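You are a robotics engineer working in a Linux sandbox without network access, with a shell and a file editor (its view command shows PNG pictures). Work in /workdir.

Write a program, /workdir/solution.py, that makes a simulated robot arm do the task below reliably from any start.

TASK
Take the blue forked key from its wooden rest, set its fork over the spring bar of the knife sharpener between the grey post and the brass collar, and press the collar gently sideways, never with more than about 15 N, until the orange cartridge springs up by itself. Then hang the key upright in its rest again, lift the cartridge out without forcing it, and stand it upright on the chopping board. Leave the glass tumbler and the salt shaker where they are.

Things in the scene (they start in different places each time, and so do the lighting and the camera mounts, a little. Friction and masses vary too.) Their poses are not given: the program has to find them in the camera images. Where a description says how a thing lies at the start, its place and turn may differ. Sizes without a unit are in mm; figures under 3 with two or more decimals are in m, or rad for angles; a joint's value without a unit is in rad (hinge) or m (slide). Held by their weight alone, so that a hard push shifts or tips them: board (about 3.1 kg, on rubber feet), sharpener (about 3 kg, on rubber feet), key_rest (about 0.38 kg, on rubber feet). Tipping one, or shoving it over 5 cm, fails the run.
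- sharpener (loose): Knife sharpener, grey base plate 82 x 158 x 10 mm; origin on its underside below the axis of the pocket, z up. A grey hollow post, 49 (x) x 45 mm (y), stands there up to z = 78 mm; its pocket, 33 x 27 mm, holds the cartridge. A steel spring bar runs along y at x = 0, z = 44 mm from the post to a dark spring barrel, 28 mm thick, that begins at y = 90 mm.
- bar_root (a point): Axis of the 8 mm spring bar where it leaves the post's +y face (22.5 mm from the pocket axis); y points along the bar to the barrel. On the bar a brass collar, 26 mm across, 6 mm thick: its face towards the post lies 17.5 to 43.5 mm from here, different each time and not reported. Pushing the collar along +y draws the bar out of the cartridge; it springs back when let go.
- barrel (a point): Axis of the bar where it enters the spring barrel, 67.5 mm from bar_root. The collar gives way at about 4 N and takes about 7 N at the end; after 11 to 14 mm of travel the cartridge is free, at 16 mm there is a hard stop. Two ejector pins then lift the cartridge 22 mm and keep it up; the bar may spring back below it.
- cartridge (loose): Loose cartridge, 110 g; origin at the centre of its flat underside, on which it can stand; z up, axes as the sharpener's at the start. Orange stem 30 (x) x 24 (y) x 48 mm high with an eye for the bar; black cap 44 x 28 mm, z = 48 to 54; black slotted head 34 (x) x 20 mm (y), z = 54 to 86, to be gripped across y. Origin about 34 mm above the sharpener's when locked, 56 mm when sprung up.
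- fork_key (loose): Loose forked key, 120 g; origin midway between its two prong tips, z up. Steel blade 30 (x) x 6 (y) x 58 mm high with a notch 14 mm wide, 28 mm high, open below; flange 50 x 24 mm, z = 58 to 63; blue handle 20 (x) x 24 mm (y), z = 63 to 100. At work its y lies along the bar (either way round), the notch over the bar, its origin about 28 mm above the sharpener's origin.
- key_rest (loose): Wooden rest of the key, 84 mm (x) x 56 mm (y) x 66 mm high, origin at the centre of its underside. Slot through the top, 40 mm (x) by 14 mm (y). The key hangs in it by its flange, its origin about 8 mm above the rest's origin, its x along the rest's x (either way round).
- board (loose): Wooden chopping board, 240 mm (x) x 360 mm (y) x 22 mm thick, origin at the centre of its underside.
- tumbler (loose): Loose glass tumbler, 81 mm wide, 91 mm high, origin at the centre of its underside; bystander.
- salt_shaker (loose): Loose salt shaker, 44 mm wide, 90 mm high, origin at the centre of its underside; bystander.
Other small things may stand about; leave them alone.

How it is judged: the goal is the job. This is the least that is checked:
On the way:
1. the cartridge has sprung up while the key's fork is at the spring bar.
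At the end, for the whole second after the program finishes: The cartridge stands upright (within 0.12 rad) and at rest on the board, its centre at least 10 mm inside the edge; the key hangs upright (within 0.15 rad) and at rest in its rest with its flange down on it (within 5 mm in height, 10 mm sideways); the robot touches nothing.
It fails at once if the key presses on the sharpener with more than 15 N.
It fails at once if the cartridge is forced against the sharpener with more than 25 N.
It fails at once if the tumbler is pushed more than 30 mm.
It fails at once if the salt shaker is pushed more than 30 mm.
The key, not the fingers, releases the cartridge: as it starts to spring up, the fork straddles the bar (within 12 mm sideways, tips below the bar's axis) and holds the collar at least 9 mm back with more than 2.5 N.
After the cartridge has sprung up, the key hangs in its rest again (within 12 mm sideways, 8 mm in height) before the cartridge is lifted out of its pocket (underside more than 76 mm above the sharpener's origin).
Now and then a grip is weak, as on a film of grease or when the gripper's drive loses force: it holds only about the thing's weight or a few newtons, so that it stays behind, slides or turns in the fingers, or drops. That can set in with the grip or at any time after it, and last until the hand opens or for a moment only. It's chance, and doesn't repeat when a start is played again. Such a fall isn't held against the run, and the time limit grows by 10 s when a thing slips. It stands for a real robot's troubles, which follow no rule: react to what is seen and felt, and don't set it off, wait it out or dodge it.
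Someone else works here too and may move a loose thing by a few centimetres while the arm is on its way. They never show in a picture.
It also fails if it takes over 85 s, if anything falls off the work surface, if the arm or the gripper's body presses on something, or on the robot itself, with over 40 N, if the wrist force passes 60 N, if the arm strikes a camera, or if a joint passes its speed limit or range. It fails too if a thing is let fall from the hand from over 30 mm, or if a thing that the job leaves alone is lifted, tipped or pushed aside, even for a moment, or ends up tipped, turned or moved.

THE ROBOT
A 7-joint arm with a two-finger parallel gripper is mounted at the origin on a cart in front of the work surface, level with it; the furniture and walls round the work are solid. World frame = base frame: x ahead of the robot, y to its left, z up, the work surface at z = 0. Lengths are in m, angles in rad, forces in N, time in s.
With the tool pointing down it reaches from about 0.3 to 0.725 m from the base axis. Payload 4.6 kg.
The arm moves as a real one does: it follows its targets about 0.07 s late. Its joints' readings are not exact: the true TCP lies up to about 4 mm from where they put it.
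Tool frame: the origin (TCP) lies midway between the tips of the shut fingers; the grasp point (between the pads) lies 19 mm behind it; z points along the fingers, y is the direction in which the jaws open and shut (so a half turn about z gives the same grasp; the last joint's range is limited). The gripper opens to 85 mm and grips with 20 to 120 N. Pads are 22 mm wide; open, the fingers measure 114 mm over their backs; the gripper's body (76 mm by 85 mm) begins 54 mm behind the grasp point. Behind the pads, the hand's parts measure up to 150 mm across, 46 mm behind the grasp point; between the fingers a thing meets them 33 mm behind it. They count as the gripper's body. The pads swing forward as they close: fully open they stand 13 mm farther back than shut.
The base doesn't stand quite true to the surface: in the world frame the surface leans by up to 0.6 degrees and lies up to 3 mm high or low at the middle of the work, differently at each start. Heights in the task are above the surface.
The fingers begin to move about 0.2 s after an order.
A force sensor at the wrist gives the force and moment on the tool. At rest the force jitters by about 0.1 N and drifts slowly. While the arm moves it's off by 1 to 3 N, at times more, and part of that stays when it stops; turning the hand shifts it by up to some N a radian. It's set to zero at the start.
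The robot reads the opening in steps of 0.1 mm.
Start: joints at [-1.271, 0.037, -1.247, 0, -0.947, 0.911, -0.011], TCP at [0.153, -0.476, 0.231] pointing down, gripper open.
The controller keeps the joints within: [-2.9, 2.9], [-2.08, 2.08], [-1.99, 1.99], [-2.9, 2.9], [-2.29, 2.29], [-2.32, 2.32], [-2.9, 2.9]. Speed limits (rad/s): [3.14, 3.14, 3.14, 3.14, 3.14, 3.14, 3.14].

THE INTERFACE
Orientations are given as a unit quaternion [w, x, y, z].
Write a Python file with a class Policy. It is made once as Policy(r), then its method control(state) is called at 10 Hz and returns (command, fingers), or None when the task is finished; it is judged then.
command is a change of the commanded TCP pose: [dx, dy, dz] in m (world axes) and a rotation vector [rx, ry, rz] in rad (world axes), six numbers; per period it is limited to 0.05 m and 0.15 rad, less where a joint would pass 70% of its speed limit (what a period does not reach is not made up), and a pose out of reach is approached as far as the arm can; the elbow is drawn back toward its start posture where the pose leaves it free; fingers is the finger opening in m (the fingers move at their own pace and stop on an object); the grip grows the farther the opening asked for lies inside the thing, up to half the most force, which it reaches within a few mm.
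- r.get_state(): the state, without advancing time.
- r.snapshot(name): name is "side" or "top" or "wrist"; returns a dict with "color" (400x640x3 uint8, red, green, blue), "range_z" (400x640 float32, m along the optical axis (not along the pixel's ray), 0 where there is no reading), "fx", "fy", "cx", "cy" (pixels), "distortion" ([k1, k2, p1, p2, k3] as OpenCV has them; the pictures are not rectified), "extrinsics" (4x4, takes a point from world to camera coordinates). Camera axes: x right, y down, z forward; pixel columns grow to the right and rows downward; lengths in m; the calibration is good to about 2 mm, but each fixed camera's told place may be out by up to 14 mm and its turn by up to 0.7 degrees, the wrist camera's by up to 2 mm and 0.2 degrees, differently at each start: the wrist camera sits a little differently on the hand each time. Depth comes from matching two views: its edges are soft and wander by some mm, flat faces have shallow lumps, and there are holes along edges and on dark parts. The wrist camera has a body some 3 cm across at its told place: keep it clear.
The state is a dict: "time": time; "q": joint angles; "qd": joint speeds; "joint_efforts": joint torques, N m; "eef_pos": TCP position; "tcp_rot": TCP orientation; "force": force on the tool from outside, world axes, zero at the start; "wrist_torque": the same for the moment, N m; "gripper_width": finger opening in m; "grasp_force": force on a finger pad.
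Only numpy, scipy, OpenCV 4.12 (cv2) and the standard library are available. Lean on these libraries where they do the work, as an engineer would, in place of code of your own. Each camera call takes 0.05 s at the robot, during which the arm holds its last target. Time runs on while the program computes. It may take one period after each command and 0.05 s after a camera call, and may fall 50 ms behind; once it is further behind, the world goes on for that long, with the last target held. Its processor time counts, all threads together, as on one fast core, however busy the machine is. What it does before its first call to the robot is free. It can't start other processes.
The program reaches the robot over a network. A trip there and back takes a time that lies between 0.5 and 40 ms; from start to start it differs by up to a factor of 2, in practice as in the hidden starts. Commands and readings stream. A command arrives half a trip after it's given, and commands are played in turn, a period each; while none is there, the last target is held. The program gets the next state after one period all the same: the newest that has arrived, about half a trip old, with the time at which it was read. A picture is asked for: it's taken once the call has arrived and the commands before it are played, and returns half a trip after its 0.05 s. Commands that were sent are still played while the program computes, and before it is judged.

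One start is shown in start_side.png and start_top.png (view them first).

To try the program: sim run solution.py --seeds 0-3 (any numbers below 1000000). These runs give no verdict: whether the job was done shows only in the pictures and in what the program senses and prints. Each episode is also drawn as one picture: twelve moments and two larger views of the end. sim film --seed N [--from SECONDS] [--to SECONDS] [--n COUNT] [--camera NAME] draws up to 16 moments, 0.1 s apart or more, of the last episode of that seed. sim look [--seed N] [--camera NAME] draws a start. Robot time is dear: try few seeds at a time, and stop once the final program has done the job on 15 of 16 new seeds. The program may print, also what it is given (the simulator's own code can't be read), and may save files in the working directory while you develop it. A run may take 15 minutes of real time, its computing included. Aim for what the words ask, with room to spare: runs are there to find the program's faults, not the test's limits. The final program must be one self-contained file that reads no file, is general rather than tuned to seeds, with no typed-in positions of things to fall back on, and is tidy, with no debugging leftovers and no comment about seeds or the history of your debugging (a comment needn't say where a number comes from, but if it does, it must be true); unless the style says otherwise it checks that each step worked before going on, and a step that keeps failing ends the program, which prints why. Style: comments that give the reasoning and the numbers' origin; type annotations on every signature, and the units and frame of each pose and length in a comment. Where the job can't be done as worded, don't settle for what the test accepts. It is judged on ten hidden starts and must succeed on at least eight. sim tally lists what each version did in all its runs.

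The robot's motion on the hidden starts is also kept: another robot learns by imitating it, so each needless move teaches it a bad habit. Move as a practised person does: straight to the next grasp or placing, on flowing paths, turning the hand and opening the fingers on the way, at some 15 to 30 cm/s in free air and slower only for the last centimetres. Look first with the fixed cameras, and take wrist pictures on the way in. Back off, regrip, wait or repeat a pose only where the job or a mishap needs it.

View /workdir/start_side.png

View /workdir/start_top.png

```bash
cd /workdir; ls -la; sim --help; sim run --help; sim look --help; sim film --help; nproc; python3 -c "import numpy, scipy, cv2, sys; print(numpy.__version__, scipy.__version__, cv2.__version__, sys.version)"; pip list 2>/dev/null
```

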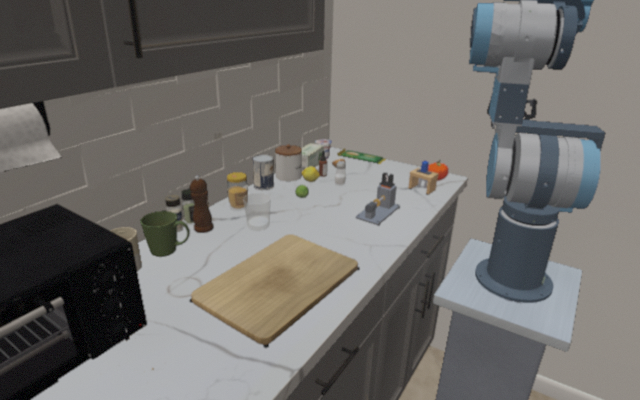

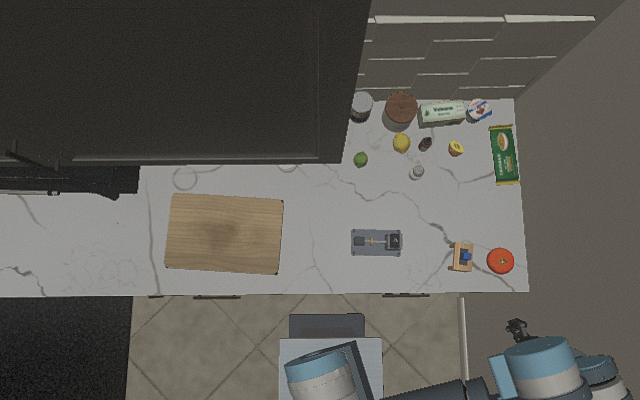

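```text
total 784
drwxr-xr-x  3 agent agent   4096 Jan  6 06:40 .
drwxr-xr-x 23 root  root    4096 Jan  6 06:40 ..
drwxr-xr-x  2 agent agent   4096 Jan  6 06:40 pics
-rw-r--r--  1 agent agent 359060 Jan  1  1970 start_side.png
-rw-r--r--  1 agent agent 429759 Jan  1  1970 start_top.png
usage: sim [-h] {run,look,film,tally} ...

positional arguments:
  {run,look,film,tally}

options:
  -h, --help            show this help message and exit
usage: sim run [-h] [--seeds SEEDS] [--film] program

positional arguments:
  program

options:
  -h, --help     show this help message and exit
  --seeds SEEDS
  --film
usage: sim look [-h] [--seed SEED] [--camera CAMERA]

options:
  -h, --help       show this help message and exit
  --seed SEED
  --camera CAMERA
usage: sim film [-h] [--seed SEED] [--from START] [--to STOP] [--n N]
                [--camera CAMERA]

options:
  -h, --help       show this help message and exit
  --seed SEED
  --from START
  --to STOP
  --n N
  --camera CAMERA
4
2.3.5 1.16.1 4.12.0 3.13.15 (main, Aug  5 2026, 12:25:43) [GCC 15.3.0]
```

```bash
cd /workdir; for s in 1 2 3 4 5 6; do sim look --seed $s --camera top; done; sim look --seed 1 --camera wrist; ls pics; sim tally
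```

```text
picture: /workdir/pics/look_1.png
picture: /workdir/pics/look_2.png
picture: /workdir/pics/look_3.png
picture: /workdir/pics/look_4.png
picture: /workdir/pics/look_5.png
picture: /workdir/pics/look_6.png
picture: /workdir/pics/look_7.png
look_1.png
look_2.png
look_3.png
look_4.png
look_5.png
look_6.png
look_7.png
no runs yet
```

```bash
cd /workdir; python3 -c "
import cv2,numpy as np
im=[cv2.imread(f'pics/look_{i}.png') for i in range(1,8)]
print([i.shape for i in im])
cv2.imwrite('m.png',np.vstack([np.hstack(im[i:i+2]) for i in (0,2,4)]))"
```

View /workdir/m.png

View /workdir/pics/look_7.png

```text
[(400, 640, 3), (400, 640, 3), (400, 640, 3), (400, 640, 3), (400, 640, 3), (400, 640, 3), (400, 640, 3)]
```

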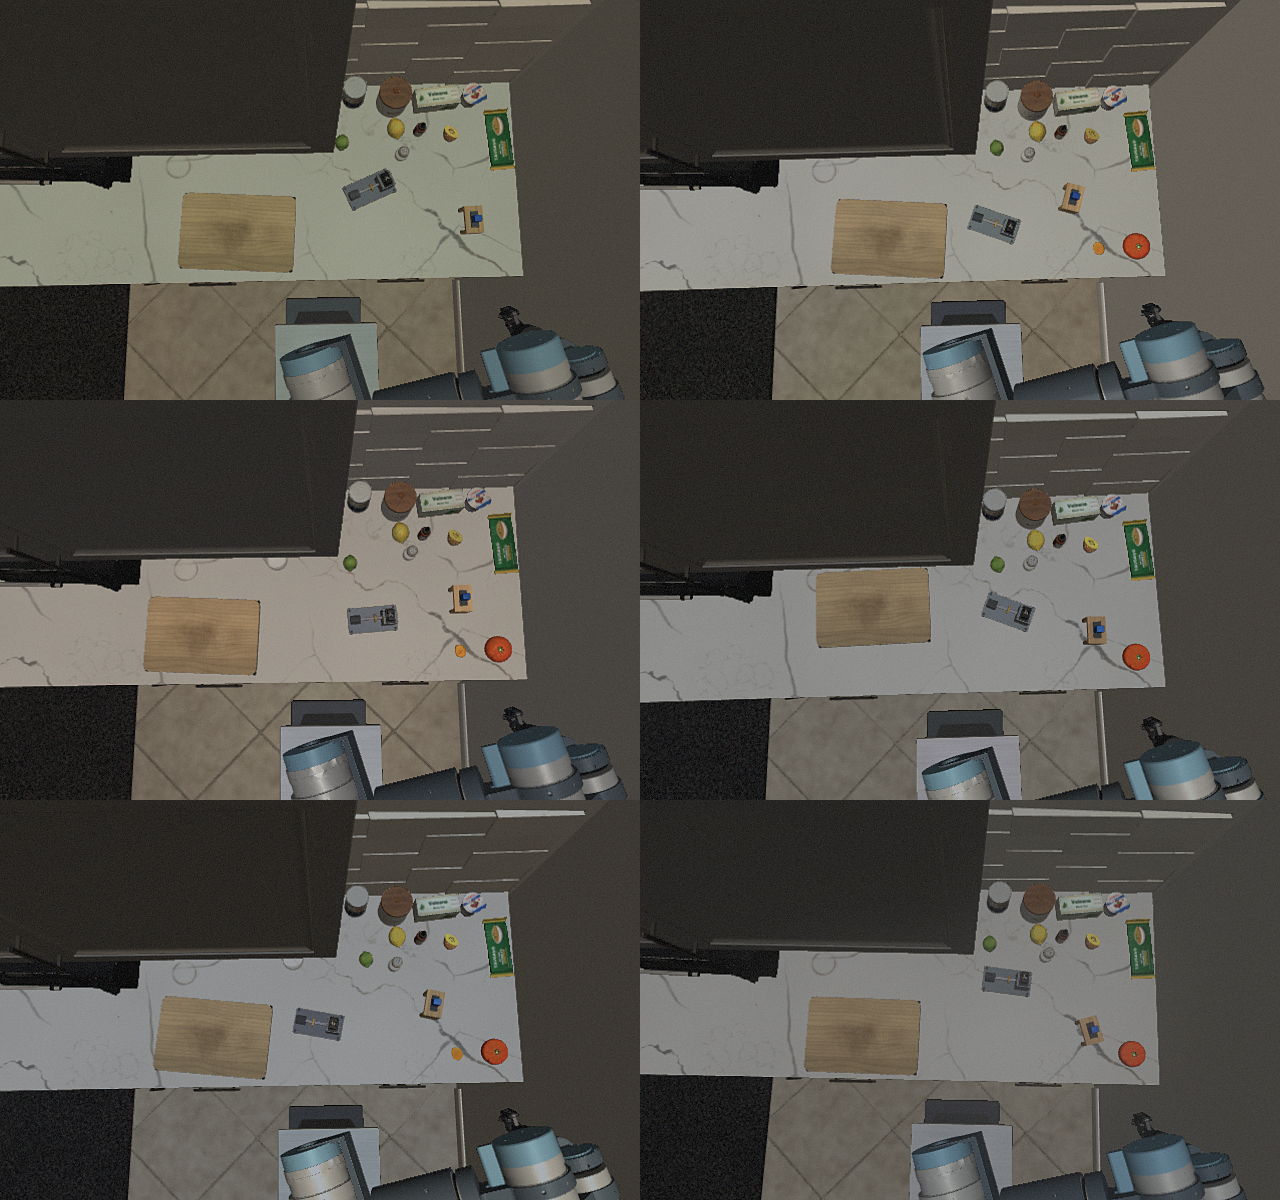

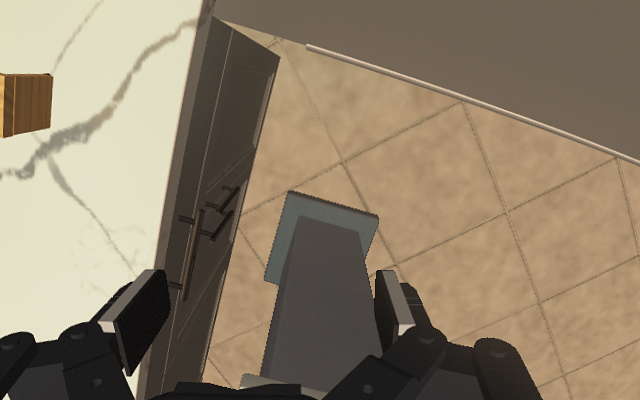

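```bash
cd /workdir; mkdir -p data; cat > probe.py <<'E'
import numpy as np, pickle, os, time
class Policy:
    def __init__(s,r):
        s.r=r
        d={n:r.snapshot(n) for n in ("top","side","wrist")}
        d['state']=r.get_state()
        k=len([f for f in os.listdir('data') if f.startswith('st')])
        pickle.dump(d,open(f'data/st_{time.time():.3f}_{os.getpid()}.pk','wb'))
        print(d['state'])
        for n in ("top","side","wrist"): print(n,{k:v for k,v in d[n].items() if k not in('color','range_z')})
    def control(s,st): return None
E
time sim run probe.py --seeds 0-7; ls data
```

```text
seed 0: ran (1.52 s)
  peaks (forces smoothed over 0.04 s; joint_speed as a share of its limit): {'wrist_N': 0.03, 'joint_speed': 0.0}
  printed:
    {'time': 0.2167, 'q': array([-1.27129829e+00,  3.71801617e-02, -1.24721351e+00,  5.69408133e-05,
           -9.47190293e-01,  9.10697976e-01, -1.12995914e-02]), 'qd': array([-3.34179200e-04, -4.01407844e-04,  1.55266416e-04,  1.23817754e-07,
           -1.72687563e-03,  7.81603132e-04,  1.07003275e-04]), 'joint_efforts': array([-1.06701463e-01, -5.00121740e+01,  4.82151530e+01, -2.41226220e+00,
            5.37304352e+00, -1.81862238e-02, -6.63882184e-03]), 'eef_pos': array([ 0.15286671, -0.47585069,  0.23101593]), 'tcp_rot': array([-2.28056077e-04,  8.08022602e-01, -5.89151386e-01, -2.59836336e-04]), 'force': array([-0.04411085,  0.08535447, -0.02129221]), 'wrist_torque': array([ 0.0063615 ,  0.00539785, -0.00792049]), 'grasp_force': 0.0, 'gripper_width': 0.085384}
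    top {'fx': 494.20982919253294, 'fy': 494.20982919253294, 'cx': 320.3143877797653, 'cy': 193.2959079547395, 'distortion': array([0.01039164, 0.        , 0.        , 0.        , 0.        ]), 'extrinsics': array([[-0.00306639, -0.99998617, -0.0042732 ,  0.03402316],
           [-0.98861908,  0.00367421, -0.15039554,  0.5878125 ],
           [ 0.15040916,  0.00376339, -0.98861667,  1.52276659],
           [ 0.        ,  0.        ,  0.        ,  1.        ]])}
    side {'fx': 443.58134201701773, 'fy': 443.58134201701773, 'cx': 319.4436028087531, 'cy': 197.87574624516066, 'distortion': array([-0.03773287,  0.        ,  0.        ,  0.        ,  0.        ]), 'extrinsics': array([[-0.84705435, -0.53132721, -0.01379567,  0.4799416 ],
           [-0.22076233,  0.37531837, -0.90022226,  0.16533458],
           [ 0.48349035, -0.75949162, -0.43521209,  1.08684157],
           [ 0.        ,  0.        ,  0.        ,  1.        ]])}
    wrist {'fx': 363.47651175325785, 'fy': 363.47651175325785, 'cx': 319.81239462972337, 'cy': 199.86811016268854, 'distortion': array([-0.08290498,  0.        ,  0.        ,  0.        ,  0.        ]), 'extrinsics': array([[-9.52541613e-01, -3.04408401e-01, -3.15448357e-05,
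            -1.59247515e-02],
           [-2.89223344e-01,  9.04992858e-01,  3.11990037e-01,
             4.34489648e-01],
           [-9.49438405e-02,  2.97192617e-01, -9.50085373e-01,
             5.35925906e-01],
           [ 0.00000000e+00,  0.00000000e+00,  0.00000000e+00,
             1.00000000e+00]])}
seed 1: ran (1.51 s)
  peaks (forces smoothed over 0.04 s; joint_speed as a share of its limit): {'wrist_N': 0.06, 'joint_speed': 0.0}
  printed:
    {'time': 0.2, 'q': array([-1.27130296e+00,  3.70293722e-02, -1.24721204e+00,  5.91338297e-05,
           -9.47130381e-01,  9.10697644e-01, -1.12999287e-02]), 'qd': array([ 0.00029618, -0.00046028,  0.00126569, -0.00056408,  0.00185271,
            0.0008331 ,  0.00033181]), 'joint_efforts': array([ 4.10973153e-01, -5.54242367e+01,  4.82380040e+01, -2.33441059e+00,
            7.25686852e+00, -1.02248368e-02, -2.59574237e-03]), 'eef_pos': array([ 0.15287652, -0.4758869 ,  0.23109857]), 'tcp_rot': array([-1.65336335e-04,  8.08021533e-01, -5.89152904e-01, -1.74063793e-04]), 'force': array([-0.10323792, -0.0625331 , -0.22575924]), 'wrist_torque': array([ 0.00044419, -0.0036655 , -0.0001146 ]), 'grasp_force': 0.0, 'gripper_width': 0.085384}
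    top {'fx': 494.20982919253294, 'fy': 494.20982919253294, 'cx': 320.3143877797653, 'cy': 193.2959079547395, 'distortion': array([0.01039164, 0.        , 0.        , 0.        , 0.        ]), 'extrinsics': array([[-1.88920181e-02, -9.99819657e-01, -1.93499837e-03,
             3.79597299e-02],
           [-9.92305782e-01,  1.89868237e-02, -1.22346785e-01,
             5.45182380e-01],
           [ 1.22361460e-01, -3.91267610e-04, -9.92485526e-01,
             1.52677332e+00],
           [ 0.00000000e+00,  0.00000000e+00,  0.00000000e+00,
             1.00000000e+00]])}
    side {'fx': 443.58134201701773, 'fy': 443.58134201701773, 'cx': 319.4436028087531, 'cy': 197.87574624516066, 'distortion': array([-0.03773287,  0.        ,  0.        ,  0.        ,  0.        ]), 'extrinsics': array([[-0.85770212, -0.51413375,  0.0036807 ,  0.47438132],
           [-0.23366303,  0.38341084, -0.89353104,  0.17233338],
           [ 0.45798325, -0.76724351, -0.44898634,  1.10600572],
           [ 0.        ,  0.        ,  0.        ,  1.        ]])}
    wrist {'fx': 363.47651175325785, 'fy': 363.47651175325785, 'cx': 319.81239462972337, 'cy': 199.86811016268854, 'distortion': array([-0.08290498,  0.        ,  0.        ,  0.        ,  0.        ]), 'extrinsics': array([[-9.52542935e-01, -3.04404265e-01, -2.86926339e-05,
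            -1.59261064e-02],
           [-2.89231724e-01,  9.05035569e-01,  3.11858347e-01,
             4.34528292e-01],
           [-9.49050429e-02,  2.97066764e-01, -9.50128608e-01,
             5.35942549e-01],
           [ 0.00000000e+00,  0.00000000e+00,  0.00000000e+00,
             1.00000000e+00]])}
seed 2: ran (1.53 s)
  peaks (forces smoothed over 0.04 s; joint_speed as a share of its limit): {'wrist_N': 0.03, 'joint_speed': 0.0}
  printed:
    {'time': 0.225, 'q': array([-1.27129826e+00,  3.71788430e-02, -1.24721151e+00,  5.92846963e-05,
           -9.47190394e-01,  9.10699416e-01, -1.12997988e-02]), 'qd': array([-0.00014041,  0.00116638, -0.00057247, -0.00025197,  0.00017929,
            0.00080223,  0.00014271]), 'joint_efforts': array([-2.19950423e-01, -4.99552094e+01,  4.82126349e+01, -2.44110138e+00,
            5.38468083e+00, -1.79091708e-02,  6.64176637e-03]), 'eef_pos': array([ 0.15286783, -0.47585055,  0.23101754]), 'tcp_rot': array([-2.28426253e-04,  8.08022867e-01, -5.89151023e-01, -2.58453129e-04]), 'force': array([-0.21858631,  0.03388956, -0.12739674]), 'wrist_torque': array([ 0.00217873, -0.00296048,  0.00866044]), 'grasp_force': 0.0, 'gripper_width': 0.085384}
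    top {'fx': 494.20982919253294, 'fy': 494.20982919253294, 'cx': 320.3143877797653, 'cy': 193.2959079547395, 'distortion': array([0.01039164, 0.        , 0.        , 0.        , 0.        ]), 'extrinsics': array([[-0.03037785, -0.99940749, -0.01618197,  0.0410166 ],
           [-0.98772798,  0.03249636, -0.15276594,  0.57504025],
           [ 0.15320128,  0.01134269, -0.98812991,  1.54695684],
           [ 0.        ,  0.        ,  0.        ,  1.        ]])}
    side {'fx': 443.58134201701773, 'fy': 443.58134201701773, 'cx': 319.4436028087531, 'cy': 197.87574624516066, 'distortion': array([-0.03773287,  0.        ,  0.        ,  0.        ,  0.        ]), 'extrinsics': array([[-0.84239961, -0.53775598, -0.03437167,  0.52214965],
           [-0.21154687,  0.38870731, -0.89674665,  0.16988732],
           [ 0.49559139, -0.7481478 , -0.44120748,  1.07826641],
           [ 0.        ,  0.        ,  0.        ,  1.        ]])}
    wrist {'fx': 363.47651175325785, 'fy': 363.47651175325785, 'cx': 319.81239462972337, 'cy': 199.86811016268854, 'distortion': array([-0.08290498,  0.        ,  0.        ,  0.        ,  0.        ]), 'extrinsics': array([[-9.52541235e-01, -3.04409585e-01, -3.20076436e-05,
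            -1.59247444e-02],
           [-2.89224605e-01,  9.04992450e-01,  3.11990052e-01,
             4.34481714e-01],
           [-9.49437955e-02,  2.97192646e-01, -9.50085368e-01,
             5.35934151e-01],
           [ 0.00000000e+00,  0.00000000e+00,  0.00000000e+00,
             1.00000000e+00]])}
seed 3: ran (1.5 s)
  peaks (forces smoothed over 0.04 s; joint_speed as a share of its limit): {'wrist_N': 0.06, 'joint_speed': 0.0}
  printed:
    {'time': 0.1917, 'q': array([-1.27129778e+00,  3.70332271e-02, -1.24721274e+00,  6.10953020e-05,
           -9.47189373e-01,  9.10696271e-01, -1.12995436e-02]), 'qd': array([ 0.00030741, -0.00117366, -0.00039794,  0.00026333,  0.00095905,
            0.00026789, -0.00090659]), 'joint_efforts': array([-5.17849201e-01, -5.55549967e+01,  4.82428605e+01, -2.49912821e+00,
            5.34122127e+00,  6.65480891e-04, -5.07021439e-04]), 'eef_pos': array([ 0.15287198, -0.47586031,  0.23108981]), 'tcp_rot': array([-1.84686737e-04,  8.08023104e-01, -5.89150736e-01, -1.98413016e-04]), 'force': array([ 0.41342062,  0.03491938, -0.09038809]), 'wrist_torque': array([-0.00808635,  0.0007487 ,  0.00426852]), 'grasp_force': 0.0, 'gripper_width': 0.085384}
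    top {'fx': 494.20982919253294, 'fy': 494.20982919253294, 'cx': 320.3143877797653, 'cy': 193.2959079547395, 'distortion': array([0.01039164, 0.        , 0.        , 0.        , 0.        ]), 'extrinsics': array([[-1.20794887e-02, -9.99925120e-01, -1.95979301e-03,
             1.85971985e-02],
           [-9.89170394e-01,  1.22362296e-02, -1.46260749e-01,
             5.64675732e-01],
           [ 1.46273778e-01,  1.71814155e-04, -9.89244132e-01,
             1.54068043e+00],
           [ 0.00000000e+00,  0.00000000e+00,  0.00000000e+00,
             1.00000000e+00]])}
    side {'fx': 443.58134201701773, 'fy': 443.58134201701773, 'cx': 319.4436028087531, 'cy': 197.87574624516066, 'distortion': array([-0.03773287,  0.        ,  0.        ,  0.        ,  0.        ]), 'extrinsics': array([[-0.8271579 , -0.56164975,  0.01895696,  0.48984518],
           [-0.25716585,  0.34831088, -0.90141292,  0.19038362],
           [ 0.49967543, -0.7504859 , -0.43254523,  1.08782291],
           [ 0.        ,  0.        ,  0.        ,  1.        ]])}
    wrist {'fx': 363.47651175325785, 'fy': 363.47651175325785, 'cx': 319.81239462972337, 'cy': 199.86811016268854, 'distortion': array([-0.08290498,  0.        ,  0.        ,  0.        ,  0.        ]), 'extrinsics': array([[-9.52540461e-01, -3.04412005e-01, -3.19861530e-05,
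            -1.59242872e-02],
           [-2.89239840e-01,  9.05032228e-01,  3.11860515e-01,
             4.34526477e-01],
           [-9.49051360e-02,  2.97069010e-01, -9.50127896e-01,
             5.35939860e-01],
           [ 0.00000000e+00,  0.00000000e+00,  0.00000000e+00,
             1.00000000e+00]])}
seed 4: ran (1.52 s)
  peaks (forces smoothed over 0.04 s; joint_speed as a share of its limit): {'wrist_N': 0.06, 'joint_speed': 0.0}
  printed:
    {'time': 0.2083, 'q': array([-1.27130384e+00,  3.70291968e-02, -1.24720923e+00,  5.77360155e-05,
           -9.47191514e-01,  9.10696755e-01, -1.13007894e-02]), 'qd': array([ 2.64168998e-04, -3.63181984e-04, -5.22291748e-04,  9.50921330e-04,
            1.64046002e-03,  6.60422201e-04,  8.57957745e-05]), 'joint_efforts': array([ 3.22758275e-01, -5.55459967e+01,  4.82542059e+01, -2.35422471e+00,
            5.33864143e+00,  2.94367549e-03, -5.37408875e-03]), 'eef_pos': array([ 0.15286769, -0.47586199,  0.23109333]), 'tcp_rot': array([-1.81925609e-04,  8.08021408e-01, -5.89153063e-01, -1.97405899e-04]), 'force': array([0.15737102, 0.27739228, 0.01098703]), 'wrist_torque': array([-0.00744071,  0.00184307,  0.00079948]), 'grasp_force': 0.0, 'gripper_width': 0.085384}
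    top {'fx': 494.20982919253294, 'fy': 494.20982919253294, 'cx': 320.3143877797653, 'cy': 193.2959079547395, 'distortion': array([0.01039164, 0.        , 0.        , 0.        , 0.        ]), 'extrinsics': array([[-0.03737845, -0.99929815,  0.00246259,  0.03749618],
           [-0.98837207,  0.03660608, -0.14758269,  0.58225147],
           [ 0.14738896, -0.00795037, -0.98904665,  1.50834472],
           [ 0.        ,  0.        ,  0.        ,  1.        ]])}
    side {'fx': 443.58134201701773, 'fy': 443.58134201701773, 'cx': 319.4436028087531, 'cy': 197.87574624516066, 'distortion': array([-0.03773287,  0.        ,  0.        ,  0.        ,  0.        ]), 'extrinsics': array([[-0.83385521, -0.55106877,  0.03176003,  0.4850953 ],
           [-0.26326602,  0.34647271, -0.90035974,  0.21160947],
           [ 0.48515615, -0.759131  , -0.43398576,  1.09560824],
           [ 0.        ,  0.        ,  0.        ,  1.        ]])}
    wrist {'fx': 363.47651175325785, 'fy': 363.47651175325785, 'cx': 319.81239462972337, 'cy': 199.86811016268854, 'distortion': array([-0.08290498,  0.        ,  0.        ,  0.        ,  0.        ]), 'extrinsics': array([[-9.52542607e-01, -3.04405291e-01, -2.89731766e-05,
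            -1.59261945e-02],
           [-2.89232980e-01,  9.05035851e-01,  3.11856364e-01,
             4.34530960e-01],
           [-9.49045054e-02,  2.97064854e-01, -9.50129258e-01,
             5.35943365e-01],
           [ 0.00000000e+00,  0.00000000e+00,  0.00000000e+00,
             1.00000000e+00]])}
seed 5: ran (1.52 s)
  peaks (forces smoothed over 0.04 s; joint_speed as a share of its limit): {'wrist_N': 0.04, 'joint_speed': 0.0}
  printed:
    {'time': 0.2083, 'q': array([-1.27129755e+00,  3.70307265e-02, -1.24721155e+00,  5.72486880e-05,
           -9.47142724e-01,  9.10697775e-01, -1.13005893e-02]), 'qd': array([-4.98607213e-04,  6.98829096e-05,  5.06903169e-04,  7.62894227e-04,
            3.19883210e-03,  7.33215127e-04, -1.51119034e-05]), 'joint_efforts': array([-1.70211808e-01, -5.50063014e+01,  4.81992159e+01, -2.42109320e+00,
            7.34613334e+00, -3.44817380e-02,  3.69327314e-03]), 'eef_pos': array([ 0.15287662, -0.47588101,  0.23109679]), 'tcp_rot': array([-1.68602937e-04,  8.08023165e-01, -5.89150663e-01, -1.79951744e-04]), 'force': array([-0.19313878, -0.10717549,  0.28514065]), 'wrist_torque': array([ 0.0059234 , -0.00574688, -0.00859914]), 'grasp_force': 0.0, 'gripper_width': 0.085384}
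    top {'fx': 494.20982919253294, 'fy': 494.20982919253294, 'cx': 320.3143877797653, 'cy': 193.2959079547395, 'distortion': array([0.01039164, 0.        , 0.        , 0.        , 0.        ]), 'extrinsics': array([[-0.02551497, -0.99964167, -0.0080939 ,  0.03088004],
           [-0.98678317,  0.02648118, -0.15986783,  0.57381189],
           [ 0.16002488,  0.0039079 , -0.98710525,  1.53411385],
           [ 0.        ,  0.        ,  0.        ,  1.        ]])}
    side {'fx': 443.58134201701773, 'fy': 443.58134201701773, 'cx': 319.4436028087531, 'cy': 197.87574624516066, 'distortion': array([-0.03773287,  0.        ,  0.        ,  0.        ,  0.        ]), 'extrinsics': array([[-0.84987758, -0.52627109, -0.02732815,  0.50078211],
           [-0.21876509,  0.39951314, -0.89024215,  0.15482029],
           [ 0.47942667, -0.7506184 , -0.454667  ,  1.07740723],
           [ 0.        ,  0.        ,  0.        ,  1.        ]])}
    wrist {'fx': 363.47651175325785, 'fy': 363.47651175325785, 'cx': 319.81239462972337, 'cy': 199.86811016268854, 'distortion': array([-0.08290498,  0.        ,  0.        ,  0.        ,  0.        ]), 'extrinsics': array([[-9.52541365e-01, -3.04409176e-01, -3.03953615e-05,
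            -1.59251996e-02],
           [-2.89236671e-01,  9.05033211e-01,  3.11860601e-01,
             4.34520196e-01],
           [-9.49057198e-02,  2.97068915e-01, -9.50127867e-01,
             5.35943992e-01],
           [ 0.00000000e+00,  0.00000000e+00,  0.00000000e+00,
             1.00000000e+00]])}
seed 6: ran (1.5 s)
  peaks (forces smoothed over 0.04 s; joint_speed as a share of its limit): {'wrist_N': 0.04, 'joint_speed': 0.0}
  printed:
    {'time': 0.1917, 'q': array([-1.27130283e+00,  3.70287389e-02, -1.24721209e+00,  5.76786067e-05,
           -9.47191534e-01,  9.10699403e-01, -1.13004460e-02]), 'qd': array([ 9.62514688e-06, -1.41886785e-03, -8.06406828e-04,  1.96513217e-04,
            1.02519870e-03, -1.30646152e-04, -1.37203215e-03]), 'joint_efforts': array([ 3.02813234e-01, -5.52973145e+01,  4.82358665e+01, -2.34859758e+00,
            5.36946692e+00, -1.88479496e-02,  2.69832134e-03]), 'eef_pos': array([ 0.15286758, -0.47586   ,  0.23109216]), 'tcp_rot': array([-1.83422341e-04,  8.08021599e-01, -5.89152800e-01, -1.99457111e-04]), 'force': array([ 0.08748925,  0.09572256, -0.07237805]), 'wrist_torque': array([0.00128909, 0.00290546, 0.00026052]), 'grasp_force': 0.0, 'gripper_width': 0.085384}
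    top {'fx': 494.20982919253294, 'fy': 494.20982919253294, 'cx': 320.3143877797653, 'cy': 193.2959079547395, 'distortion': array([0.01039164, 0.        , 0.        , 0.        , 0.        ]), 'extrinsics': array([[ 0.02777433, -0.99961208,  0.00206682, -0.00794902],
           [-0.98963766, -0.02778846, -0.14087265,  0.56109621],
           [ 0.14087543,  0.00186724, -0.99002557,  1.55059058],
           [ 0.        ,  0.        ,  0.        ,  1.        ]])}
    side {'fx': 443.58134201701773, 'fy': 443.58134201701773, 'cx': 319.4436028087531, 'cy': 197.87574624516066, 'distortion': array([-0.03773287,  0.        ,  0.        ,  0.        ,  0.        ]), 'extrinsics': array([[-8.37370551e-01, -5.46635672e-01, -4.18661267e-05,
             4.93175796e-01],
           [-2.47109271e-01,  3.78605679e-01, -8.91961181e-01,
             1.82732184e-01],
           [ 4.87593650e-01, -7.46891680e-01, -4.52111989e-01,
             1.10058224e+00],
           [ 0.00000000e+00,  0.00000000e+00,  0.00000000e+00,
             1.00000000e+00]])}
    wrist {'fx': 363.47651175325785, 'fy': 363.47651175325785, 'cx': 319.81239462972337, 'cy': 199.86811016268854, 'distortion': array([-0.08290498,  0.        ,  0.        ,  0.        ,  0.        ]), 'extrinsics': array([[-9.52542645e-01, -3.04405170e-01, -2.89998958e-05,
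            -1.59259229e-02],
           [-2.89232258e-01,  9.05033956e-01,  3.11862533e-01,
             4.34526278e-01],
           [-9.49063216e-02,  2.97070750e-01, -9.50127233e-01,
             5.35941828e-01],
           [ 0.00000000e+00,  0.00000000e+00,  0.00000000e+00,
             1.00000000e+00]])}
seed 7: ran (1.53 s)
  peaks (forces smoothed over 0.04 s; joint_speed as a share of its limit): {'wrist_N': 0.03, 'joint_speed': 0.0}
  printed:
    {'time': 0.225, 'q': array([-1.27129738e+00,  3.70246338e-02, -1.24721248e+00,  5.88885492e-05,
           -9.47109109e-01,  9.10698772e-01, -1.13012722e-02]), 'qd': array([ 2.94146302e-04,  1.21966649e-03, -8.20203801e-05,  5.10579298e-04,
            2.70804329e-03,  1.31372231e-03, -8.33892091e-04]), 'joint_efforts': array([-3.85881545e-01, -5.51327885e+01,  4.82127604e+01, -3.15979362e+00,
            7.26754604e+00, -1.82744618e-02, -2.71542298e-03]), 'eef_pos': array([ 0.15288184, -0.47589504,  0.23110306]), 'tcp_rot': array([-1.57932330e-04,  8.08023556e-01, -5.89150134e-01, -1.64343388e-04]), 'force': array([ 0.12668236, -0.0155401 , -0.04466593]), 'wrist_torque': array([-0.00451946,  0.00676993,  0.00055742]), 'grasp_force': 0.0, 'gripper_width': 0.085384}
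    top {'fx': 494.20982919253294, 'fy': 494.20982919253294, 'cx': 320.3143877797653, 'cy': 193.2959079547395, 'distortion': array([0.01039164, 0.        , 0.        , 0.        , 0.        ]), 'extrinsics': array([[-1.10145682e-02, -9.99832361e-01,  1.46262976e-02,
             1.09702484e-03],
           [-9.88989257e-01,  8.73402003e-03, -1.47729369e-01,
             5.62441007e-01],
           [ 1.47576857e-01, -1.60924264e-02, -9.88919666e-01,
             1.51209310e+00],
           [ 0.00000000e+00,  0.00000000e+00,  0.00000000e+00,
             1.00000000e+00]])}
    side {'fx': 443.58134201701773, 'fy': 443.58134201701773, 'cx': 319.4436028087531, 'cy': 197.87574624516066, 'distortion': array([-0.03773287,  0.        ,  0.        ,  0.        ,  0.        ]), 'extrinsics': array([[-0.82878419, -0.55946073,  0.01097574,  0.48241715],
           [-0.24831438,  0.3501334 , -0.9031869 ,  0.19217604],
           [ 0.50145462, -0.75127245, -0.42910717,  1.0640557 ],
           [ 0.        ,  0.        ,  0.        ,  1.        ]])}
    wrist {'fx': 363.47651175325785, 'fy': 363.47651175325785, 'cx': 319.81239462972337, 'cy': 199.86811016268854, 'distortion': array([-0.08290498,  0.        ,  0.        ,  0.        ,  0.        ]), 'extrinsics': array([[-9.52540784e-01, -3.04410993e-01, -3.14232987e-05,
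            -1.59247547e-02],
           [-2.89239042e-01,  9.05033625e-01,  3.11857202e-01,
             4.34529111e-01],
           [-9.49043216e-02,  2.97065793e-01, -9.50128983e-01,
             5.35947071e-01],
           [ 0.00000000e+00,  0.00000000e+00,  0.00000000e+00,
             1.00000000e+00]])}
8 run
st_1799217704.735_996.pk
st_1799217704.928_995.pk
st_1799217705.479_1002.pk
st_1799217706.413_998.pk
st_1799217710.471_1027.pk
st_1799217710.813_1030.pk
st_1799217711.390_1033.pk
st_1799217714.441_1046.pk

real	0m16.392s
user	0m0.044s
sys	0m0.004s
```

```bash
cd /workdir; cat > util.py <<'E'
import numpy as np, cv2, pickle, glob
from scipy.spatial.transform import Rotation as Rot
def cloud(s):
    K=np.array([[s['fx'],0,s['cx']],[0,s['fy'],s['cy']],[0,0,1]])
    u,v=np.meshgrid(np.arange(640.),np.arange(400.))
    n=cv2.undistortPoints(np.stack([u,v],-1).reshape(-1,1,2),K,s['distortion']).reshape(400,640,2)
    z=s['range_z']; P=np.dstack([n*z[...,None],z]); T=np.linalg.inv(s['extrinsics'])
    W=P@T[:3,:3].T+T[:3,3]; W[z==0]=np.nan
    return W
def hm(W,lo=-0.02,hi=0.12):
    z=np.nan_to_num(W[...,2],nan=-9)
    c=cv2.applyColorMap((np.clip((z-lo)/(hi-lo),0,1)*255).astype(np.uint8),cv2.COLORMAP_TURBO); c[z==-9]=0
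    return c
def Tof(st):
    T=np.eye(4); q=st['tcp_rot']; T[:3,:3]=Rot.from_quat([*q[1:],q[0]]).as_matrix(); T[:3,3]=st['eef_pos']; return T
E
python3 -c "
from util import *
np.set_printoptions(precision=4,suppress=True)
fs=sorted(glob.glob('data/st*'))
d=pickle.load(open(fs[0],'rb'))
print(np.linalg.inv(Tof(d['state']))@np.linalg.inv(d['wrist']['extrinsics']))
print(Tof(d['state']))
for n in ('top','side'): print(np.linalg.inv(d[n]['extrinsics'])[:3,3])
rows=[]
for n,(a,b,c,e) in (('top',(90,300,150,540)),('side',(110,320,100,490))):
  W=cloud(d[n]); rows.append(np.hstack([d[n]['color'][a:b,c:e,::-1],hm(W)[a:b,c:e]]))
cv2.imwrite('m.png',cv2.resize(np.vstack(rows),None,fx=2.3,fy=2.3,interpolation=cv2.INTER_NEAREST))
cv2.imwrite('m2.png',np.hstack([d['wrist']['color'][...,::-1],hm(cloud(d['wrist']),-0.05,0.35)]))
W=cloud(d['side']); print(W[95,60],W[50,320],W[50,200],W[130,300], W[100,400]); W=cloud(d['top']); print(W[150,300],W[100,300],W[150,570],W[50,450])
"
```

View /workdir/m.png

View /workdir/m2.png

```text
[[-0.0015 -0.9503 -0.3113  0.0801]
 [ 1.     -0.0014 -0.0004  0.0168]
 [-0.     -0.3113  0.9503 -0.1427]
 [ 0.      0.      0.      1.    ]]
[[ 0.3058 -0.9521 -0.0001  0.1529]
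 [-0.9521 -0.3058  0.0007 -0.4759]
 [-0.0007 -0.0001 -1.      0.231 ]
 [ 0.      0.      0.      1.    ]]
[0.3322 0.0048 1.6171]
[-0.0586  1.0215  0.646 ]
[0.5962 0.6958 0.5148] [ 0.9495 -0.5458  0.3946] [0.5924 0.4214 0.5389] [nan nan nan] [ 0.6424 -0.6584  0.1973]
[0.593  0.0584 0.5628] [0.5978 0.0408 0.8703] [ 0.6363 -0.6666  0.284 ] [ 0.939  -0.361   0.2828]
```

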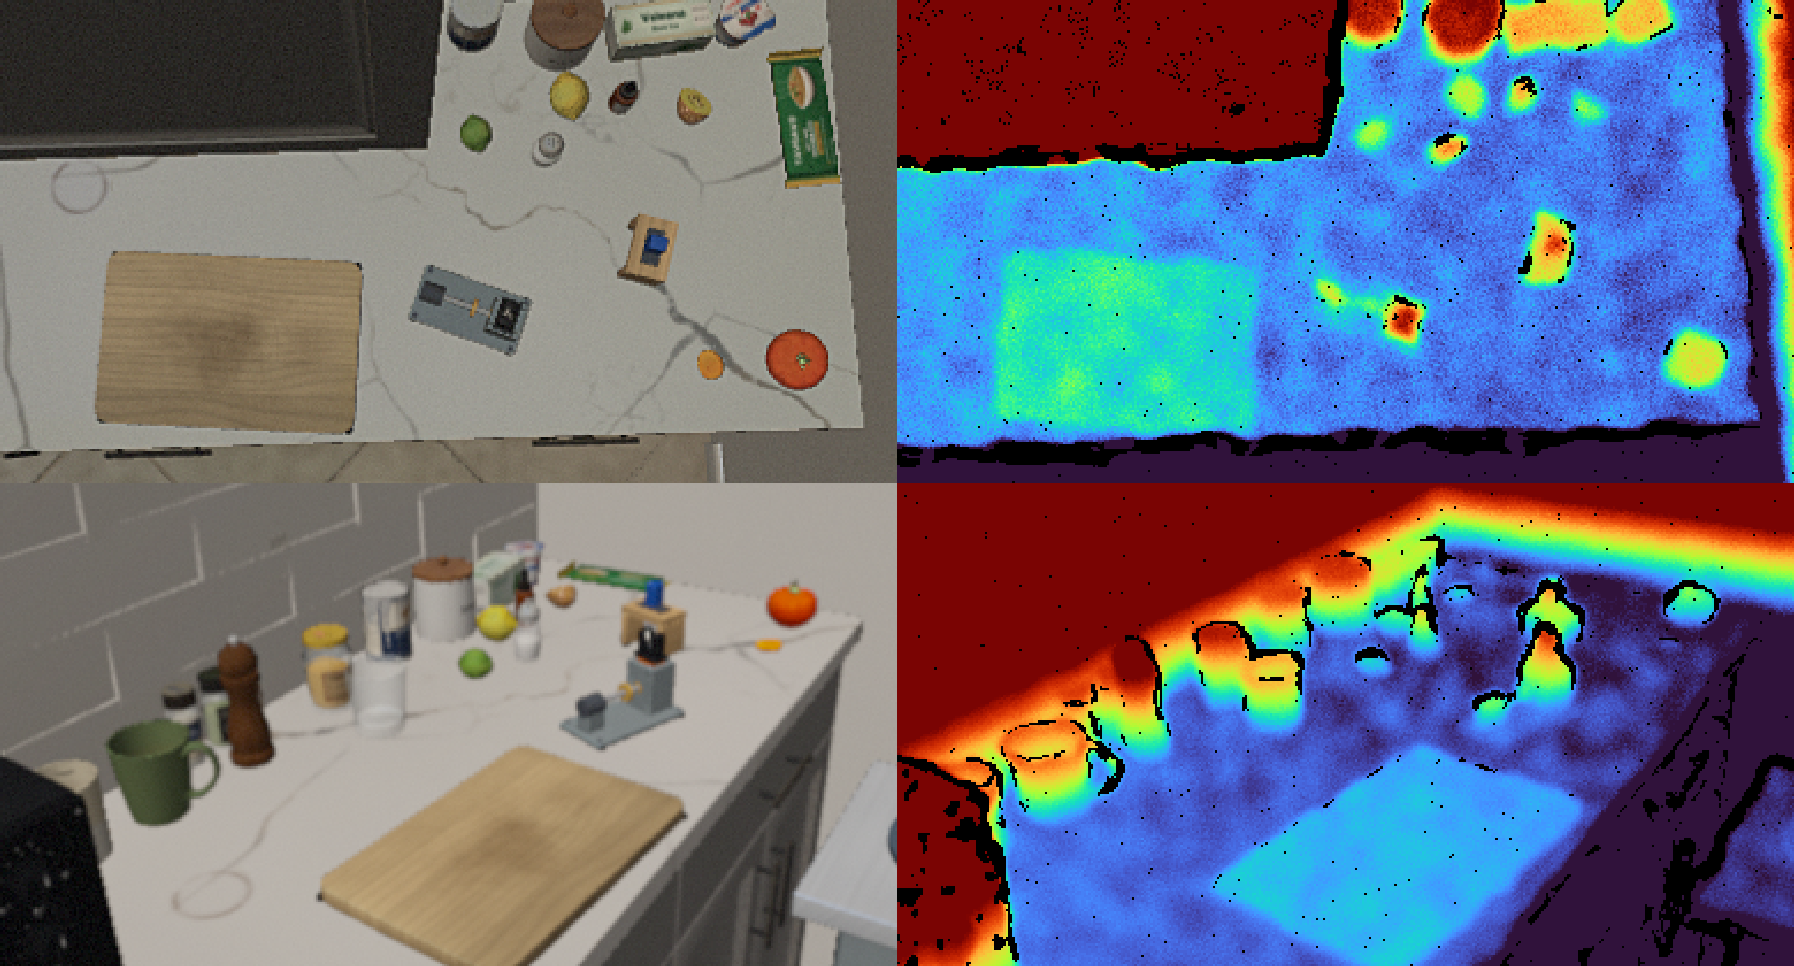

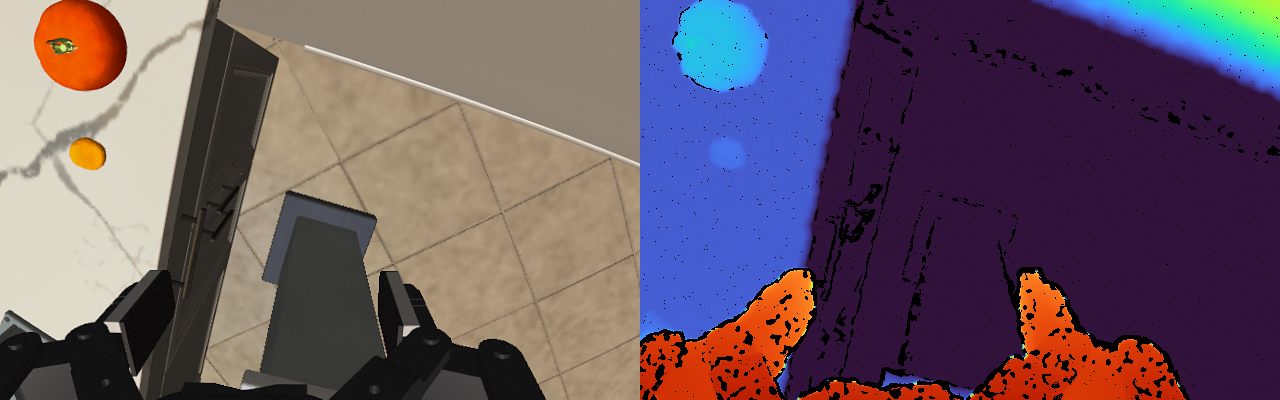

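```bash
cd /workdir; python3 -c "
from util import *
fs=sorted(glob.glob('data/st*'))
ims=[]
for f in fs:
  d=pickle.load(open(f,'rb'))
  ims.append(cv2.resize(d['top']['color'][150:290,280:520,::-1],None,fx=3,fy=3,interpolation=cv2.INTER_CUBIC))
cv2.imwrite('m.png',np.vstack([np.hstack(ims[i:i+2]) for i in (0,2,4,6)]))
"
```

View /workdir/m.png

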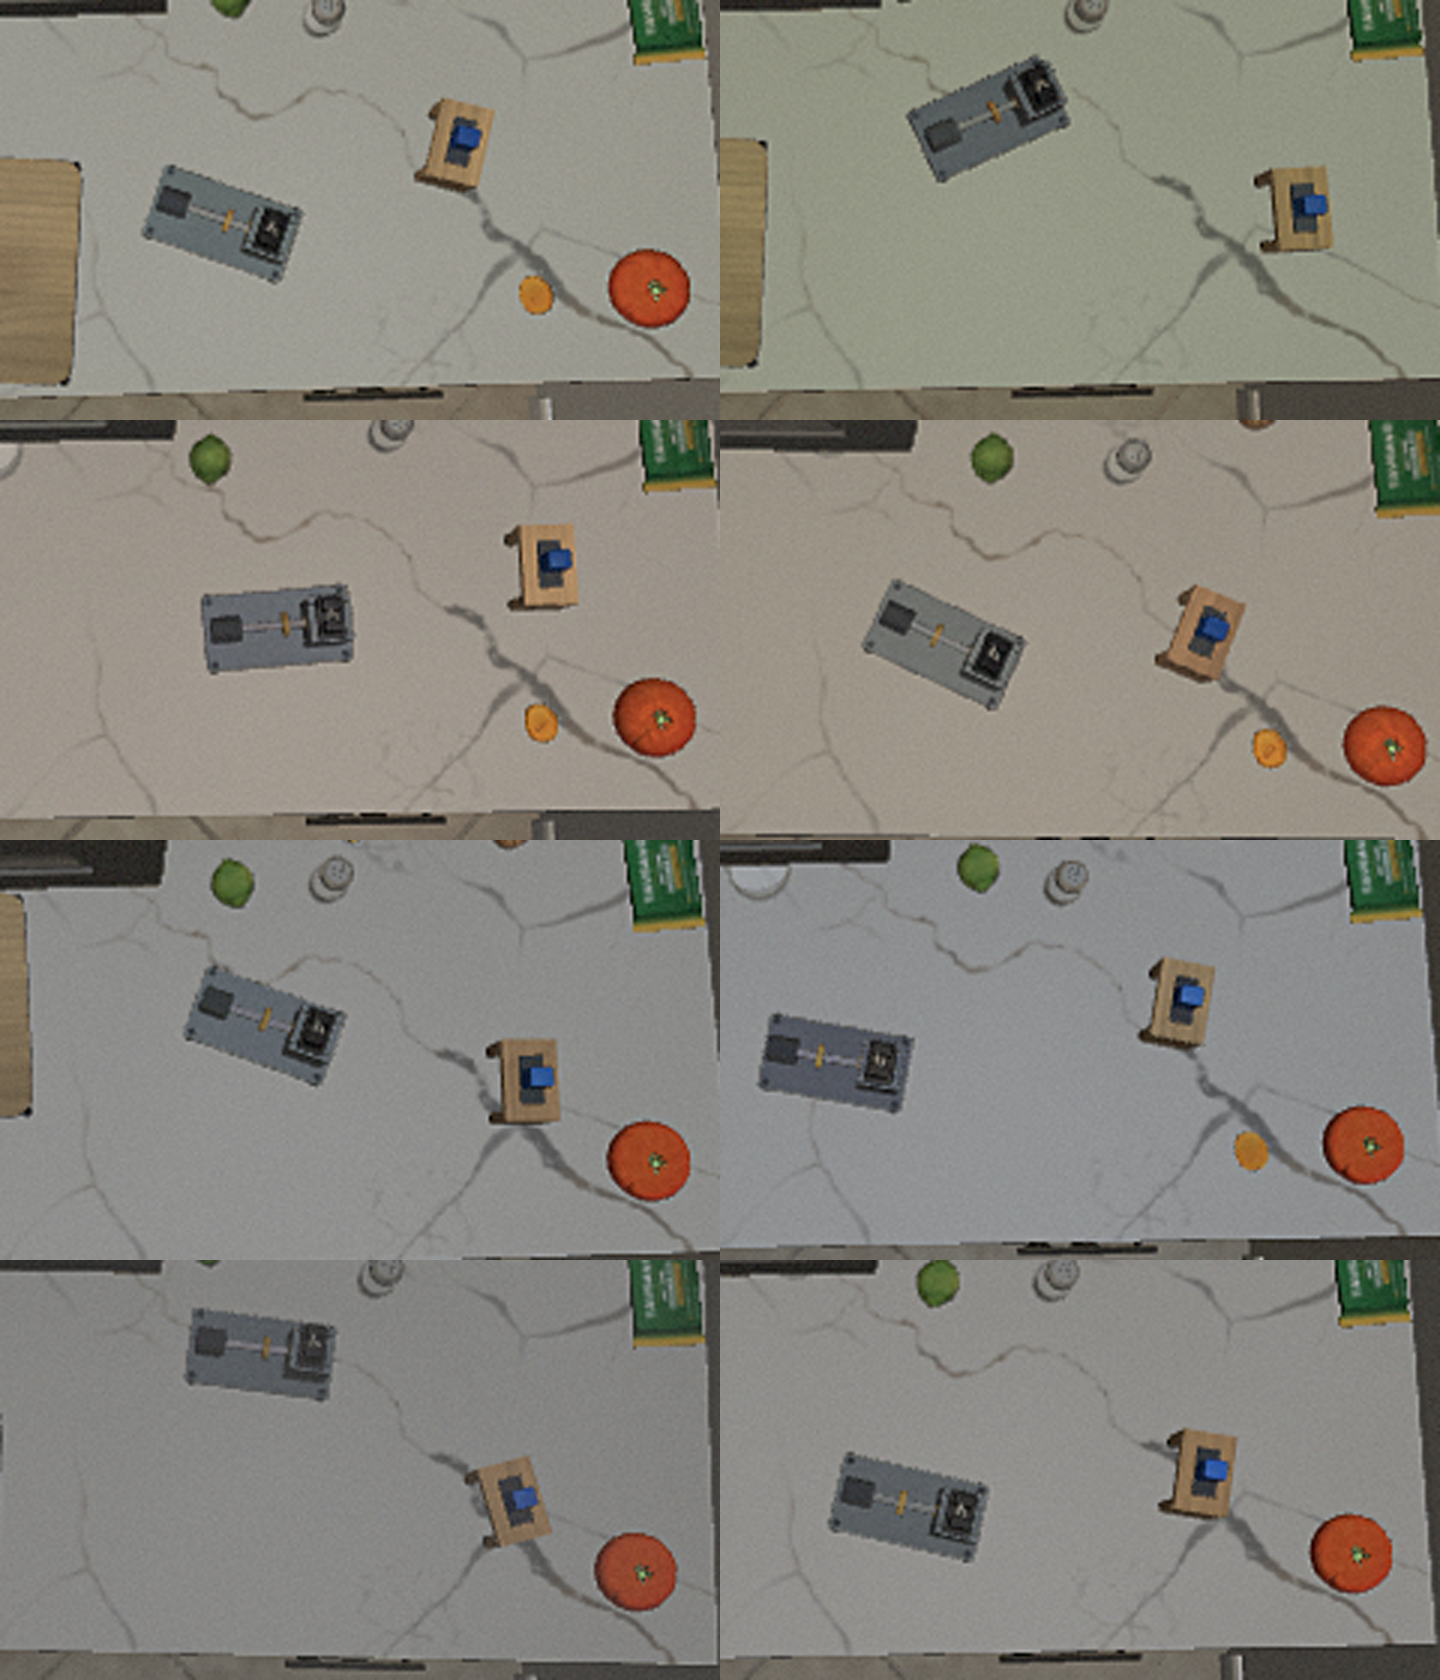

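```bash
cd /workdir; cat > coarse.py <<'E'
from util import *
def onplane(s,uv,z):
    K=np.array([[s['fx'],0,s['cx']],[0,s['fy'],s['cy']],[0,0,1]])
    n=cv2.undistortPoints(np.asarray(uv,float).reshape(-1,1,2),K,s['distortion']).reshape(-1,2)
    T=np.linalg.inv(s['extrinsics']); d=np.c_[n,np.ones(len(n))]@T[:3,:3].T
    return T[:3,3]+d*((z-T[2,3])/d[:,2])[:,None]
def rect(s,m,z):
    v,u=np.nonzero(m); p=onplane(s,np.c_[u,v],z)[:,:2]
    (cx,cy),(w,h),a=cv2.minAreaRect((p*1000).astype(np.float32))
    a=np.radians(a)
    if w<h: w,h,a=h,w,a+np.pi/2
    return np.array([cx,cy])/1000,w,h,a
def coarse(s):
    W=cloud(s); ws=(W[...,0]>0.27)&(W[...,0]<0.75)&(abs(W[...,1])<0.6)
    tab=ws&(abs(W[...,2])<0.015)
    c=s['color'].astype(np.float32)/np.median(s['color'][tab],0).astype(np.float32)
    r,g,b=c[...,0],c[...,1],c[...,2]
    blue=(b>1.5*r)&(b>.3)&(W[...,2]>.05)&ws
    n,l,st,ce=cv2.connectedComponentsWithStats(blue.astype(np.uint8)); i=1+st[1:,4].argmax()
    key=onplane(s,ce[i],.095)[0]
    wood=(r>1.35*b)&(r>.6)&(g>.68*r)&ws
    m=wood&(np.hypot(*(W[...,:2]-key[:2]).transpose(2,0,1))<.06)&(W[...,2]>.04)
    rest=rect(s,m,.066)
    dark=cv2.morphologyEx(((c.mean(2)<.82)&ws).astype(np.uint8),cv2.MORPH_CLOSE,np.ones((3,3)))
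    dark=cv2.morphologyEx(dark,cv2.MORPH_OPEN,np.ones((7,7)))
    n,l,st,ce=cv2.connectedComponentsWithStats(dark)
    rs=[rect(s,l==i,.01) for i in range(1,n)]
    sh=min(rs,key=lambda q:abs(q[1]-158)+abs(q[2]-82))
    return key,rest,sh
if __name__=='__main__':
  for f in sorted(glob.glob('data/st*')):
    print(coarse(pickle.load(open(f,'rb'))['top']))
E
python3 coarse.py
(cat util.py; sed -e '1d' -e '/^if __name/,$d' coarse.py; cat <<'E'
import time
def Rd(yaw): return Rot.from_euler('z',yaw)*Rot.from_euler('x',np.pi)
class Policy:
    def __init__(s,r):
        s.r=r; s.log=[]; s.pics=[]; s.g=s.run(); s.f=.085
    def control(s,st):
        s.st=st; s.log.append(dict(st,cmd=getattr(s,'p',None)))
        try: return next(s.g),s.f
        except StopIteration:
            pickle.dump((s.log,s.pics),open(f'data/pr_{time.time():.0f}.pk','wb')); return None
    def snap(s,tag,n='wrist'):
        d=s.r.snapshot(n); d['st']=s.r.get_state(); d['tag']=tag; s.pics.append(d); return d
    def go(s,p,T,snaps=()):
        p0=s.p.copy(); n=int(T*10)
        for k in range(1,n+1):
            t=k/n; q=p0+(np.array(p)-p0)*(10*t**3-15*t**4+6*t**5); d=q-s.p; s.p=q
            yield np.r_[d[:3],0,0,d[3]]
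            if k in snaps: s.snap('mov')
    def wait(s,n):
        for _ in range(n): yield np.zeros(6)
    def run(s):
        key,rest,sh=coarse(s.snap('top','top'))
        R=Tof(s.st); s.p=np.r_[s.st['eef_pos'],np.arctan2(R[1,0],R[0,0])]
        ry=(rest[3]+np.pi/2)%np.pi-np.pi/2-np.pi/2
        yield from s.go([*key[:2],.2,ry],1.5,(8,11))
        yield from s.wait(3); s.snap('rest')
        yield from s.go([*key[:2],.13,ry],.8,(4,))
        yield from s.wait(3); s.snap('rest')
        a=sh[3]%np.pi; c=sh[0]
        yield from s.go([*key[:2],.2,ry],.8)
        yield from s.go([*c,.23,a-np.pi],1.5,(8,11))
        yield from s.wait(3); s.snap('sh')
        yield from s.go([*c,.15,a-np.pi],.8)
        yield from s.wait(3); s.snap('sh')
        c2=c-.045*np.array([np.cos(a),np.sin(a)])
        yield from s.go([*c2,.2,a-np.pi/2],2)
        yield from s.wait(3); s.snap('sh')
        yield from s.go([*c2,.15,a-np.pi/2],.8)
        yield from s.wait(3); s.snap('sh')
        yield from s.go([*c2,.22,a-np.pi/2],.8)
        yield from s.go([.42,.2,.2,0],2)
        yield from s.wait(3); s.snap('board'); s.snap('side','side')
E
) > probe2.py; sim run probe2.py --seeds 1
```

```text
(array([ 0.54939282, -0.33144501,  0.095     ]), (array([ 0.54862103, -0.33401624]), 84.35924530029297, 52.69768524169922, np.float64(2.880857598120294)), (array([ 0.47710486, -0.08175153]), 158.9858856201172, 85.32392883300781, np.float64(1.209208026634369)))
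(array([ 0.45381103, -0.43854687,  0.095     ]), (array([ 0.4544711 , -0.44280579]), 67.29642486572266, 48.368690490722656, np.float64(3.045997420996963)), (array([ 0.56021643, -0.13090179]), 162.33123779296875, 85.28912353515625, np.float64(1.9489765200207811)))
(array([ 0.54173794, -0.4334747 ,  0.095     ]), (array([ 0.5410426 , -0.43494846]), 84.01033782958984, 55.13053512573242, np.float64(0.019212528882373802)), (array([ 0.48328555, -0.15524579]), 161.90219116210938, 83.97716522216797, np.float64(1.6388419443756166)))
(array([ 0.49924781, -0.34249315,  0.095     ]), (array([ 0.49865527, -0.34257123]), 84.72203826904297, 56.14060974121094, np.float64(2.725791315224904)), (array([ 0.4923924 , -0.07631724]), 159.20266723632812, 85.04335021972656, np.float64(1.1282607126691926)))
(array([ 0.45402655, -0.39378575,  0.095     ]), (array([ 0.45270667, -0.39585309]), 76.8370361328125, 55.29986572265625, np.float64(3.1159115248820504)), (array([ 0.52453589, -0.13288431]), 157.59207153320312, 84.98764038085938, np.float64(1.1731389717786629)))
(array([ 0.53132811, -0.34011299,  0.095     ]), (array([ 0.52605737, -0.33852164]), 76.15242767333984, 50.83667755126953, np.float64(2.923190940492084)), (array([0.48052393, 0.02619884]), 157.99241638183594, 84.0694580078125, np.float64(1.374204038812174)))
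(array([ 0.45493614, -0.40905379,  0.095     ]), (array([ 0.45403998, -0.40416473]), 79.62500762939453, 55.70254135131836, np.float64(0.2867843329084322)), (array([ 0.6108587 , -0.14252744]), 159.82872009277344, 85.11349487304688, np.float64(1.4804234199416573)))
(array([ 0.47108512, -0.37455495,  0.095     ]), (array([ 0.46971793, -0.37587424]), 83.3410873413086, 53.0632209777832, np.float64(2.9128429617604725)), (array([ 0.44226978, -0.07372538]), 158.5581512451172, 85.31012725830078, np.float64(1.334537719114043)))
seed 1: ran (15.47 s, 0.07 s of it while the program computed)
  peaks (forces smoothed over 0.04 s; joint_speed as a share of its limit): {'wrist_N': 3.99, 'joint_speed': 0.48}
seed 1 drawn, picture: /workdir/pics/film_9_1.png
1 run
```

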